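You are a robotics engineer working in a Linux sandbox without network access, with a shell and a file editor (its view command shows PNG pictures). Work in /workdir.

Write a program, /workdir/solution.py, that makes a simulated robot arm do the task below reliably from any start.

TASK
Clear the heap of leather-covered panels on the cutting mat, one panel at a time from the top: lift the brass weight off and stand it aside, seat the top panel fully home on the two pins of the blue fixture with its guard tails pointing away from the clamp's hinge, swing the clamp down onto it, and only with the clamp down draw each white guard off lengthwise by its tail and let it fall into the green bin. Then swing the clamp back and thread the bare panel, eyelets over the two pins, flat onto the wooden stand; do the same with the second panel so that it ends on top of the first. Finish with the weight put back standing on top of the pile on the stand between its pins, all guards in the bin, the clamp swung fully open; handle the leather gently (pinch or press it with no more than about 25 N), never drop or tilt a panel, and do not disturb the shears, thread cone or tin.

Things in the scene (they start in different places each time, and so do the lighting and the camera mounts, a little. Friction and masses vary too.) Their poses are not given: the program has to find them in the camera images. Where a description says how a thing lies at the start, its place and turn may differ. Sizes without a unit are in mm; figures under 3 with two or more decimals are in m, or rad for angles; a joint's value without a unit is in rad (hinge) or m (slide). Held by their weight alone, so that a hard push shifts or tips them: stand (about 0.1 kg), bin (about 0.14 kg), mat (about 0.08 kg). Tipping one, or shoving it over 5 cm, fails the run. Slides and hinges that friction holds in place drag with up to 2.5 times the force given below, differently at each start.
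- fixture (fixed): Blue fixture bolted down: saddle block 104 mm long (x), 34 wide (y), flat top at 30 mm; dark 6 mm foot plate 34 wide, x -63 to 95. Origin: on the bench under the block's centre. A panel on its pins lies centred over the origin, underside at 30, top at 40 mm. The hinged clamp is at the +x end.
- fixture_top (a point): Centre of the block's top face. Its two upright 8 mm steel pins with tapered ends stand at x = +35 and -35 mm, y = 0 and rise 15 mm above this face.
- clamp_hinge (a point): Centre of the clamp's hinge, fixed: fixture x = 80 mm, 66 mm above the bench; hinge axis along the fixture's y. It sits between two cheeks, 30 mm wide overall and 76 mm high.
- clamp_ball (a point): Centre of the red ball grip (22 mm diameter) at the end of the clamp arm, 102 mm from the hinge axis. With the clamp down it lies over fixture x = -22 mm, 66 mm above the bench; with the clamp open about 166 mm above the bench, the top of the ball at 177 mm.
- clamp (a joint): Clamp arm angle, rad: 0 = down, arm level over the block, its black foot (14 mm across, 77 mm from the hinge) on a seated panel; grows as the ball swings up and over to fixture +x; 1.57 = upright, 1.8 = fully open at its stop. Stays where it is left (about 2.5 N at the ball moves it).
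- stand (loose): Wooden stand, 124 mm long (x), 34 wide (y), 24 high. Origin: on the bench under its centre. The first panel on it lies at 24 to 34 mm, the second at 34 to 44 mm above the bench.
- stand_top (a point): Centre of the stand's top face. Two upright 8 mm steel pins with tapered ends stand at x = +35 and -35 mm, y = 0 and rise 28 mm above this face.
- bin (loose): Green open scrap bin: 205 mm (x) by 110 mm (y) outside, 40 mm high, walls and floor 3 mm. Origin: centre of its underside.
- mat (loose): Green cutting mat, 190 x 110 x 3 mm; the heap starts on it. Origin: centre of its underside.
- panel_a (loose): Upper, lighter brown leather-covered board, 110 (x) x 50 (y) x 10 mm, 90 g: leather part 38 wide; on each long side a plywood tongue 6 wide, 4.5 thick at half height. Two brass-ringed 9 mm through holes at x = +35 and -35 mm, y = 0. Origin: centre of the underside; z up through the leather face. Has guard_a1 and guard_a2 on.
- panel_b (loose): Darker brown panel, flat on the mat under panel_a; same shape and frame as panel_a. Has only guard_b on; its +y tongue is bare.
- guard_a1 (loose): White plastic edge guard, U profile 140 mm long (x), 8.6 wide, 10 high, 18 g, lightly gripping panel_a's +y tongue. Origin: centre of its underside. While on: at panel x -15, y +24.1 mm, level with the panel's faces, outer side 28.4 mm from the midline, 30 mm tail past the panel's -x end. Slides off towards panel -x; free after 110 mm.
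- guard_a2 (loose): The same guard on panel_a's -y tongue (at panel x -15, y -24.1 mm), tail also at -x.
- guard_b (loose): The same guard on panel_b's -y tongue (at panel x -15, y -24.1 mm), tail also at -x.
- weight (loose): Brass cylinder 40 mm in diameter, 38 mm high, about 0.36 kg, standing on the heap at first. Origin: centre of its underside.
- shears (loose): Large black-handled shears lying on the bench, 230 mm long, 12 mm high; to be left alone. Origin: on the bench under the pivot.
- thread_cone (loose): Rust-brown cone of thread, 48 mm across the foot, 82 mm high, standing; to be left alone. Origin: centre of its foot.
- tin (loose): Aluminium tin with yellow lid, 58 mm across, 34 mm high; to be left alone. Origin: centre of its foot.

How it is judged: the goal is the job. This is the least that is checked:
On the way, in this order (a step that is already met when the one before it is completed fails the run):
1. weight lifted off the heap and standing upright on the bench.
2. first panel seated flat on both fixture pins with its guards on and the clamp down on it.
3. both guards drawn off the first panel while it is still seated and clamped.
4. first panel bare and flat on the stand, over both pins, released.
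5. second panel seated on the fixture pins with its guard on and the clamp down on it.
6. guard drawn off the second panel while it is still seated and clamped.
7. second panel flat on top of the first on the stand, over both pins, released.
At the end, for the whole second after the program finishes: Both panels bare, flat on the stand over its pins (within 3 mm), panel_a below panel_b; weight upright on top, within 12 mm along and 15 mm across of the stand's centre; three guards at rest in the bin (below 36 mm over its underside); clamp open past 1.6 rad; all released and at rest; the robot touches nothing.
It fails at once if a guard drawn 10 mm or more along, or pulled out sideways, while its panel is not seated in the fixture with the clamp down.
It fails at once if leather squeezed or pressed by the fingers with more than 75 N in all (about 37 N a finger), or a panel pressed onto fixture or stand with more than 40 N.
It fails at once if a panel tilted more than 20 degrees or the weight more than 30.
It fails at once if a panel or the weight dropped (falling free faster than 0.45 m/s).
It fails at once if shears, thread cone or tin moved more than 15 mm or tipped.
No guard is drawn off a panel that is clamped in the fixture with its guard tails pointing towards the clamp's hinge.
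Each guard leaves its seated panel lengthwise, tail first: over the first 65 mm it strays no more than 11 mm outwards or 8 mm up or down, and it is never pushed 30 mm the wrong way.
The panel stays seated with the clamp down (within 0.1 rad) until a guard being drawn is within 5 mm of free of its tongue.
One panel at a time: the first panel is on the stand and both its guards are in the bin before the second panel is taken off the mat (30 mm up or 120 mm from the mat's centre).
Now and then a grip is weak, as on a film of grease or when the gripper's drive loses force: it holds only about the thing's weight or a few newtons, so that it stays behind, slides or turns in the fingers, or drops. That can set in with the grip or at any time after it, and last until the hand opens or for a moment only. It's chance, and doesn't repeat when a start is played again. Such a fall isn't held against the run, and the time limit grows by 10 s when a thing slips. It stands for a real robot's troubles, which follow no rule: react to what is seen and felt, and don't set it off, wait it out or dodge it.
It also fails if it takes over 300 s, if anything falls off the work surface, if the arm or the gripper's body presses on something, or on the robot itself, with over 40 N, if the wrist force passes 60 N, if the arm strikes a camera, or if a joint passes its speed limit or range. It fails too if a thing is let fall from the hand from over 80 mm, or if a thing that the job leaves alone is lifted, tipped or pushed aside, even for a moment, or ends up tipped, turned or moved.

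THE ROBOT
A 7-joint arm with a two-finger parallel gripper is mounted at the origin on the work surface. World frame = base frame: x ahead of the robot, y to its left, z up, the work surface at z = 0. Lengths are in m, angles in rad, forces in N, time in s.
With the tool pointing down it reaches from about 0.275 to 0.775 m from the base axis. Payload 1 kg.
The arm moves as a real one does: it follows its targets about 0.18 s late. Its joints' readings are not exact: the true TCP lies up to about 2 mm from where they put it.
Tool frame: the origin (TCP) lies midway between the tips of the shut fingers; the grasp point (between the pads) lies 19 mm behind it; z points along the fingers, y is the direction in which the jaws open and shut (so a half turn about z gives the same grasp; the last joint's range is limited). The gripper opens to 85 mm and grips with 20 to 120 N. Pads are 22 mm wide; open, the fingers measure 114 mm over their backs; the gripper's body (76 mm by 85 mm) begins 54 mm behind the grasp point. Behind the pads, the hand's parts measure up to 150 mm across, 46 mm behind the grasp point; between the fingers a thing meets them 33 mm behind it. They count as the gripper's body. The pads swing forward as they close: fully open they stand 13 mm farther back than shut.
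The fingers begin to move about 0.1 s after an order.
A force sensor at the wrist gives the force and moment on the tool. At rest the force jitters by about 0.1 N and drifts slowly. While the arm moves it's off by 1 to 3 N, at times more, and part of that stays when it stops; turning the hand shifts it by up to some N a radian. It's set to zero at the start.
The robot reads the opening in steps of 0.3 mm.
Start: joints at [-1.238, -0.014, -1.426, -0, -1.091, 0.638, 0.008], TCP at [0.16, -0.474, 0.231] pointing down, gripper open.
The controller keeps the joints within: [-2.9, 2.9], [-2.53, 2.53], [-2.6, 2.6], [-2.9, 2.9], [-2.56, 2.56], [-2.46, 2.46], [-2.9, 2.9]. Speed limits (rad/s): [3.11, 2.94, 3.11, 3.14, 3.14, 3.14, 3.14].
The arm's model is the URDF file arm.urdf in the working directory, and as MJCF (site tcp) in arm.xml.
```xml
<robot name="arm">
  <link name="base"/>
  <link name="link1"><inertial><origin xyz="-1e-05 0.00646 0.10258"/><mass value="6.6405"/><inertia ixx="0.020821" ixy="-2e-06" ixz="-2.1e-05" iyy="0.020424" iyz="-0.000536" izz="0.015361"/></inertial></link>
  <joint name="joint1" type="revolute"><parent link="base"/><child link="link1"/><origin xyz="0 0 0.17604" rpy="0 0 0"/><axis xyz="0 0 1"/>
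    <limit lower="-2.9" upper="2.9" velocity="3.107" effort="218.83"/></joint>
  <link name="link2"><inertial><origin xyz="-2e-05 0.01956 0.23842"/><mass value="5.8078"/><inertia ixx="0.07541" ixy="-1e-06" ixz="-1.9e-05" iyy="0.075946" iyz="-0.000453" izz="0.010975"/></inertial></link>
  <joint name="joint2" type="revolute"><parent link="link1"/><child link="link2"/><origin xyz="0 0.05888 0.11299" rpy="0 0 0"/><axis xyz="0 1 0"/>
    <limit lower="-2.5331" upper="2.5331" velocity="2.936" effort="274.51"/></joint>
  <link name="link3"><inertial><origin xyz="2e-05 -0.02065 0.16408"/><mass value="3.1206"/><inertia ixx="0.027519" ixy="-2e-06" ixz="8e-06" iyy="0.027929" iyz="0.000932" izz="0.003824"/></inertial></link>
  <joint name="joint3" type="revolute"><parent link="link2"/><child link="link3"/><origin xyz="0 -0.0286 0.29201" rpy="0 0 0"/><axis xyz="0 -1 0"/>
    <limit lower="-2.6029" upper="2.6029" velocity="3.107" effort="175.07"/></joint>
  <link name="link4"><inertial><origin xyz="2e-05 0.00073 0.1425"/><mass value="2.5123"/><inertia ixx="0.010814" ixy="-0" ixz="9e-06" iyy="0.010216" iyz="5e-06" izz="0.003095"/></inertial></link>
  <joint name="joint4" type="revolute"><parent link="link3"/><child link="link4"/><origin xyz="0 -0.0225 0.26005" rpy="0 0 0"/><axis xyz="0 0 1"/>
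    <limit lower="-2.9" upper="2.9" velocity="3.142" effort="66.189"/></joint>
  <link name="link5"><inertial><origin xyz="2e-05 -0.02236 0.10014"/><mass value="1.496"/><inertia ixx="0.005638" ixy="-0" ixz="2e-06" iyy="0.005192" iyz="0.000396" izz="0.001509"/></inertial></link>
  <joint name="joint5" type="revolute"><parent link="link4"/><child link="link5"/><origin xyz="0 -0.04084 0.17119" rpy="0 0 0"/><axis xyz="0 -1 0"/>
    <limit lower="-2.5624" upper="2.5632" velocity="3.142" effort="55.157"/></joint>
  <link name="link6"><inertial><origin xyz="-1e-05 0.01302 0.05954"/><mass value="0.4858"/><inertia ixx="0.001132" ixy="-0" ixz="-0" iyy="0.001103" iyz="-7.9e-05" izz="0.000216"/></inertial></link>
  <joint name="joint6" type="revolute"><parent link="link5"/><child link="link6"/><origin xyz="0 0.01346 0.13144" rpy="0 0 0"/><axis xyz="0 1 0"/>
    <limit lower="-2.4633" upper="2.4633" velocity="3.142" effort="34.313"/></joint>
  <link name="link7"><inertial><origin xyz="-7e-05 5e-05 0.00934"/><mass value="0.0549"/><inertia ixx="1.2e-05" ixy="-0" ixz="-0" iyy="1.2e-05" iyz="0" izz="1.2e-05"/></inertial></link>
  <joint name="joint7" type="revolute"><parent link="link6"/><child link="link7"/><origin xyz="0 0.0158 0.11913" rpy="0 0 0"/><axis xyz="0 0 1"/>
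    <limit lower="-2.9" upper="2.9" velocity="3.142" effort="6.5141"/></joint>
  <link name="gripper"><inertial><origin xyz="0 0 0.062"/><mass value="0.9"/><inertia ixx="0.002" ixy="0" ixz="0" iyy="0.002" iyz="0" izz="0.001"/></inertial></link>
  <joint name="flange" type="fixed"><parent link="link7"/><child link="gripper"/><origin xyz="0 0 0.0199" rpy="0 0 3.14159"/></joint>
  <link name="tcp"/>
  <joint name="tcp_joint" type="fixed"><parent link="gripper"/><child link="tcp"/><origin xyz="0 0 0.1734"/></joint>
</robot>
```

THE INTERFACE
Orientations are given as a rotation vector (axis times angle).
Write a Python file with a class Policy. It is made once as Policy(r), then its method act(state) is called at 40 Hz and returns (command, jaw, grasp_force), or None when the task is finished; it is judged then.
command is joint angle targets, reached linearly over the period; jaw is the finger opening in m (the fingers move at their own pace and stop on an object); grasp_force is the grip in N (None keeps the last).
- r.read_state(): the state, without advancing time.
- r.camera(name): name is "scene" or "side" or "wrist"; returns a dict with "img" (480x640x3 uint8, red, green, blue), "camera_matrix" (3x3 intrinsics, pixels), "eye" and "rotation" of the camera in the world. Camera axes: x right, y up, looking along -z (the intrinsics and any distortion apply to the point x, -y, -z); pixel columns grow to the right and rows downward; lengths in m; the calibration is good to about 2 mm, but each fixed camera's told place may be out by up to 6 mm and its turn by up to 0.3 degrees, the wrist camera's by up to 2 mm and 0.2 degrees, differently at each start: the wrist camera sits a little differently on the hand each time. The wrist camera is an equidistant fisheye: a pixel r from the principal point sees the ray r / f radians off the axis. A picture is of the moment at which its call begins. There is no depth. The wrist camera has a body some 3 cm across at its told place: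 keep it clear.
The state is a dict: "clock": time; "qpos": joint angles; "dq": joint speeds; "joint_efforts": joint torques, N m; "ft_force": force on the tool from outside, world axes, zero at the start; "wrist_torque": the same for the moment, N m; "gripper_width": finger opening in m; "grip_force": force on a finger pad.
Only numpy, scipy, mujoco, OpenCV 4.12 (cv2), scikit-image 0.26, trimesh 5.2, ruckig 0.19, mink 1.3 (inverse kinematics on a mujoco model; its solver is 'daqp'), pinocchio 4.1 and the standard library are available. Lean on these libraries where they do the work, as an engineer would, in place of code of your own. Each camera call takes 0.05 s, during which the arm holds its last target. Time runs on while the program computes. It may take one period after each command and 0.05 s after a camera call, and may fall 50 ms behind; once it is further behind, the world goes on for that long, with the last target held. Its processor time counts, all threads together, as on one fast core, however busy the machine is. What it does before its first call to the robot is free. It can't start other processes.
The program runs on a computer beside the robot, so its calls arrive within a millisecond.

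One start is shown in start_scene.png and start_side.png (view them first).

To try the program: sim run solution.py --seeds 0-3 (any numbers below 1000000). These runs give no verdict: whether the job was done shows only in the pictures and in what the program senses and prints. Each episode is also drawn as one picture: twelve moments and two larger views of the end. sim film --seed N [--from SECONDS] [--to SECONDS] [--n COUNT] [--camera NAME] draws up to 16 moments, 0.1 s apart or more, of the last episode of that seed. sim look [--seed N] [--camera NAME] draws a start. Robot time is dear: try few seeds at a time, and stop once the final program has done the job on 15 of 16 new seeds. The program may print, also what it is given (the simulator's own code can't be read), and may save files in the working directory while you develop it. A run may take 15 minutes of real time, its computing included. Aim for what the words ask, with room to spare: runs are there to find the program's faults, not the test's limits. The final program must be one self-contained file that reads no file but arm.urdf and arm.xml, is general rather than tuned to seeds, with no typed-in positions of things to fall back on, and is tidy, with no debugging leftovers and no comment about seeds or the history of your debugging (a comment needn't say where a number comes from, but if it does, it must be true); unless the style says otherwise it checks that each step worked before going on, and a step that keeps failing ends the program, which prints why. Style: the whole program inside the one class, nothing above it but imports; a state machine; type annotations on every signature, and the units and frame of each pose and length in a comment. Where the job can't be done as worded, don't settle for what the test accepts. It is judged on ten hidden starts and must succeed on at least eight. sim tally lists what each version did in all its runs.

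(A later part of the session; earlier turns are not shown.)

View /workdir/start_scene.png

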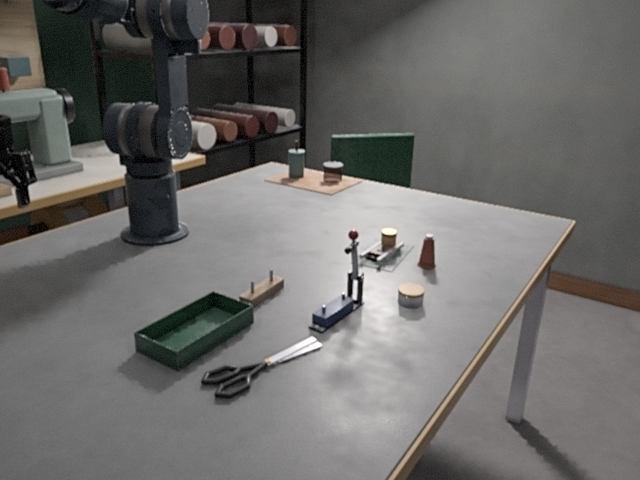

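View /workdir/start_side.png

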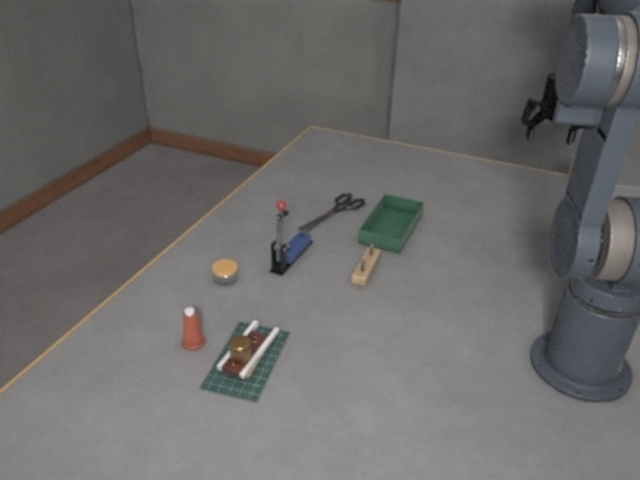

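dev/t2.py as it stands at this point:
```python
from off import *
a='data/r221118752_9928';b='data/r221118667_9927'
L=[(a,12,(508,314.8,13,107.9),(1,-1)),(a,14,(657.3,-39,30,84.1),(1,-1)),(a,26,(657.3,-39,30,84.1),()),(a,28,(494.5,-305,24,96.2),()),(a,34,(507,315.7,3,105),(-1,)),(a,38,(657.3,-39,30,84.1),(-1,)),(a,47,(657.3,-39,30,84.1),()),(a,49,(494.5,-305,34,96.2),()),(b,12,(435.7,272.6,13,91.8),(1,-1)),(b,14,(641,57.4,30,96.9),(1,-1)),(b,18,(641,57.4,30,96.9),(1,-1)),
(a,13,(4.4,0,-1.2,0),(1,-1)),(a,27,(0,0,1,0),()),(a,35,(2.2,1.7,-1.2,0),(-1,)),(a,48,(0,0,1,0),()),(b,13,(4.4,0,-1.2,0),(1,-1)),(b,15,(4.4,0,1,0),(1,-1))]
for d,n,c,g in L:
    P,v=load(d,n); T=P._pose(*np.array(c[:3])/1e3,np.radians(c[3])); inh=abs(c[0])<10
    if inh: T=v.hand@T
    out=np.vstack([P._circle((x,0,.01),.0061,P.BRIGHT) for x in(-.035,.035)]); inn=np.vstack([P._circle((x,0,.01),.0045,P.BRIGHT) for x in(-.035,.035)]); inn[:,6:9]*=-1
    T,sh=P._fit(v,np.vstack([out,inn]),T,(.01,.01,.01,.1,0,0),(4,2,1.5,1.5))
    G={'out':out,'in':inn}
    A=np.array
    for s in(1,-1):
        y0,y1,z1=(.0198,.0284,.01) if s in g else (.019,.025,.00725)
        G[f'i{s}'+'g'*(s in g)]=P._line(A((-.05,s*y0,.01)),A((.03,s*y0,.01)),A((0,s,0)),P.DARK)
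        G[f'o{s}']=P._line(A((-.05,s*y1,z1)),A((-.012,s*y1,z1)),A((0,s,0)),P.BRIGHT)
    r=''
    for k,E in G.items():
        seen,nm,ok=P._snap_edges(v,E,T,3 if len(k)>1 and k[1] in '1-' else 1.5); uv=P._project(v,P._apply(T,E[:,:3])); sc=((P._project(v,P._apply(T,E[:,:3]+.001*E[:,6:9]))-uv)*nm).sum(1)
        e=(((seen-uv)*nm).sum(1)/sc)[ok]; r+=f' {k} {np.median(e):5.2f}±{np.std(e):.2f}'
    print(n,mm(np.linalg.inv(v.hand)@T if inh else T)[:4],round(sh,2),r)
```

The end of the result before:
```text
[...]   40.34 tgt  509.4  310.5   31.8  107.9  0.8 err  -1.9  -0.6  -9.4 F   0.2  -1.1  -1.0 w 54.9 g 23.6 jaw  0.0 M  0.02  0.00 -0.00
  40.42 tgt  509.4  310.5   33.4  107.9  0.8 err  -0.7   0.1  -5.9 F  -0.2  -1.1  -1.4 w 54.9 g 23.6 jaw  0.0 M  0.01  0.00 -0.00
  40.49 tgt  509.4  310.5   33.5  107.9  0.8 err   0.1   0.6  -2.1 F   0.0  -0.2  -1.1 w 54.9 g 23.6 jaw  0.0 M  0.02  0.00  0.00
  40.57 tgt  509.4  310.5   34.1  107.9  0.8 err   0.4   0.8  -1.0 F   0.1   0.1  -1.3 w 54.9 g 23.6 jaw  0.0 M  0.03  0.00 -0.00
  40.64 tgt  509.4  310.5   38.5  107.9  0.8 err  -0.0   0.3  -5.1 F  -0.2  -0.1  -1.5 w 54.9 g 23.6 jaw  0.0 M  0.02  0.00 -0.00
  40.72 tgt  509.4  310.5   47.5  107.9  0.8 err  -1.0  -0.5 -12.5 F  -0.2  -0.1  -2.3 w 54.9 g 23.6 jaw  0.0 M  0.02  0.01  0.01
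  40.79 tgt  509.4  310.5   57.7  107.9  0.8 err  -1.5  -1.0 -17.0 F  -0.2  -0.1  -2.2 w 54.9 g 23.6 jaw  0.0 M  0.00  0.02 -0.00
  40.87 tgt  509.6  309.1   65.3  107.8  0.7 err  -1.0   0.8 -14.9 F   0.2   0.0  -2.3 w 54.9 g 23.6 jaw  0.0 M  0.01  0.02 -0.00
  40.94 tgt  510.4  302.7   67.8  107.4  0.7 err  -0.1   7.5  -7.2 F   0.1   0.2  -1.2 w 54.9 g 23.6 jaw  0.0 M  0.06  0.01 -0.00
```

```bash
cd /workdir; sed -i 's/,.0061,P.BRIGHT/,.0067,P.BRIGHT/; s/np.vstack(\[out,inn\]),T,(.01,.01,.01,.1,0,0),(4,2,1.5,1.5)/out,T,(.01,.01,.01,.1,0,0),(5,3,2,1.5)/' dev/t2.py; python dev/t2.py 2>&1 | grep -v Warn
```

```text
12 [507.87 315.66  15.25 108.04] 1.0  out  0.00±0.13 in  0.00±0.14 i1g  0.16±0.14 o1  0.44±0.07 i-1g -0.15±0.12 o-1  0.00±0.04
14 [657.32 -39.82  31.63  84.09] 1.0  out  0.00±0.18 in -0.41±0.33 i1g -0.43±0.10 o1 -0.42±0.05 i-1g -0.28±0.14 o-1  0.13±0.07
26 [657.45 -39.95  31.68  83.84] 1.0  out  0.00±0.15 in -0.41±0.28 i1 -0.28±0.11 o1  0.00±0.06 i-1  0.14±0.08 o-1  0.41±0.07
28 [ 494.45 -305.22   26.39   96.27] 0.88  out  0.00±0.21 in -0.18±0.29 i1 -0.16±0.08 o1  0.08±0.08 i-1  0.00±0.08 o-1  0.00±0.08
34 [507.65 315.18   5.39 105.08] 1.0  out  0.08±0.12 in  0.00±0.17 i1 -0.15±0.08 o1  0.32±0.05 i-1g -0.61±0.18 o-1  0.15±0.03
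38 [657.13 -39.61  32.43  84.39] 0.95  out  0.14±0.27 in -0.43±0.29 i1 -0.30±0.09 o1  0.00±0.07 i-1g -0.16±0.13 o-1  0.29±0.06
47 [656.97 -39.99  32.15  84.11] 1.0  out  0.00±0.20 in -0.41±0.37 i1 -0.28±0.04 o1  0.00±0.07 i-1  0.07±0.12 o-1  0.34±0.07
49 [ 494.77 -306.22   36.3    96.09] 0.97  out  0.00±0.18 in -0.17±0.48 i1 -0.15±0.06 o1  0.15±0.04 i-1 -0.15±0.09 o-1  0.00±0.06
12 [435.96 272.36  14.4   91.92] 1.0  out  0.00±0.10 in  0.00±0.12 i1g  0.30±0.13 o1  0.45±0.08 i-1g -0.15±0.07 o-1  0.15±0.00
14 [641.26  57.15  31.07  96.95] 0.94  out  0.00±0.25 in -0.41±0.22 i1g -0.43±0.08 o1 -0.42±0.07 i-1g -0.42±0.10 o-1  0.00±0.07
18 [641.07  57.58  31.34  96.77] 0.94  out  0.14±0.31 in -0.43±0.18 i1g -0.47±0.07 o1 -0.45±0.04 i-1g -0.51±0.08 o-1 -0.15±0.03
13 [ 4.02  0.15  3.55 -0.12] 0.8  out -0.10±0.26 in -0.18±0.17 i1g -0.90±0.21 o1 -1.22±0.00 i-1g -0.56±0.09 o-1 -0.46±0.07
27 [-0.71 -0.03  4.78 -0.01] 0.88  out -0.09±0.17 in -0.32±0.20 i1 -0.10±0.06 o1 -0.20±0.13 i-1  0.09±0.06 o-1 -0.27±0.19
35 [ 4.94  2.35 -1.85 -0.22] 0.92  out  0.12±0.14 in -0.38±0.35 i1  0.85±0.88 o1  0.91±0.16 i-1g  0.59±0.30 o-1  1.14±0.02
48 [-0.95 -0.16  5.39 -0.09] 0.91  out -0.09±0.17 in -0.32±0.23 i1 -0.09±0.04 o1  0.00±0.09 i-1 -0.21±0.06 o-1 -0.27±0.21
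13 [ 4.32  0.    1.93 -0.04] 0.83  out -0.12±0.22 in -0.33±0.17 i1g -0.55±0.09 o1 -0.82±0.21 i-1g -0.62±0.05 o-1 -0.55±0.07
15 [ 2.62  0.08  8.15 -0.16] 0.77  out -0.18±0.19 in -0.33±0.26 i1g -0.66±0.11 o1 -0.79±0.04 i-1g -0.41±0.06 o-1 -0.44±0.07
```

```bash
cd /workdir; python - <<'E'
s=open('dev/t2.py').read()
s=s[:s.index("    G={'out'")]+'''    A=np.array; r=''
    def st(y0,zr):
        return np.vstack([P._line(A((-.049,s*y0+k*.0005,.0101)),A((.049,s*y0+k*.0005,.0101)),A((0,k,0)),P.BRIGHT) for s in(1,-1) for k in(1,-1)]+[P._circle((x,0,.01+zr),.0067,P.BRIGHT) for x in(-.035,.035)]*2)
    E=st(.016,0)[:112]
    seen,nm,ok=P._snap_edges(v,E,T,2); uv=P._project(v,P._apply(T,E[:,:3])); sc=((P._project(v,P._apply(T,E[:,:3]+A([0,.001,0])))-uv)*nm).sum(1)
    e=(((seen-uv)*nm).sum(1)/sc+E[:,1]*1e3); e[~ok]=np.nan; e=e.reshape(4,-1)
    r=f'{np.nanmedian(e,1)} {ok.mean():.2f}'
    for y0,zr in((.016,.0005),):
        T2,sh=P._fit(v,st(y0,zr),T,(.01,.01,.01,.1,.2,0),(2,1.5,1.5)); r+=f' {mm(np.linalg.inv(v.hand)@T2 if inh else T2)[:5]} {sh:.2f}'
    print(n,mm(np.linalg.inv(v.hand)@T if inh else T)[2].round(1),r)
'''
open('dev/t3.py','w').write(s)
E
python dev/t3.py
```

```text
12 15.2 [ 17.27  15.65 -15.65 -17.27] 0.85 [508.26 314.57  17.39 108.07   1.75] 0.84
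14 31.6 [ 17.2   15.64 -15.79 -17.46] 0.92 [657.38 -41.45  34.96  84.23   2.78] 0.84
26 31.7 [ 17.07  15.64 -15.79 -17.35] 0.88 [657.52 -41.61  35.19  84.07   2.88] 0.93
28 26.4 [ 17.11  15.5  -15.5  -17.12] 0.88 [ 494.67 -306.21   28.45   96.34    2.02] 0.88
34 5.4 [ 17.13  15.66 -15.5  -17.1 ] 0.91 [508.09 313.97   8.25 105.21   2.33] 0.93
38 32.4 [ 16.96  15.5  -15.65 -17.41] 0.96 [657.17 -41.01  35.34  84.53   2.69] 0.85
47 32.1 [ 17.05  15.64 -15.78 -17.32] 0.93 [657.03 -41.73  35.58  84.26   2.68] 0.95
49 36.3 [ 17.09  15.5  -15.5  -17.1 ] 0.93 [ 494.97 -307.11   38.13   96.19    1.77] 0.94
12 14.4 [ 17.25  15.65 -15.66 -17.37] 0.93 [436.03 271.33  16.63  91.92   1.93] 0.87
14 31.1 [ 17.25  15.65 -15.78 -17.34] 0.92 [641.58  55.91  33.6   97.08   2.11] 0.75
18 31.3 [ 17.24  15.64 -15.66 -17.27] 0.88 [641.4   56.33  33.94  96.85   2.34] 0.88
13 3.5 [ 16.7   15.5  -16.02 -17.21] 0.78 [ 2.64 -0.23  5.37  0.25  1.39] 0.68
27 4.8 [ 17.08  15.91 -15.99 -17.14] 0.81 [-2.76 -0.33  7.77  0.19  2.12] 0.73
35 -1.9 [ 16.06  16.28 -16.36 -17.38] 0.27 [-0.33  1.35  6.95  0.47  6.18] 0.68
48 5.4 [ 17.15  15.94 -15.79 -16.96] 0.88 [-2.7  -0.33  7.91 -0.04  1.81] 0.78
13 1.9 [ 17.08  15.89 -15.98 -17.17] 0.78 [ 2.37 -0.3   4.99  0.08  2.54] 0.68
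15 8.2 [ 16.99  15.79 -16.06 -17.21] 0.75 [ 1.   -0.25 10.57  0.11  2.3 ] 0.58
```

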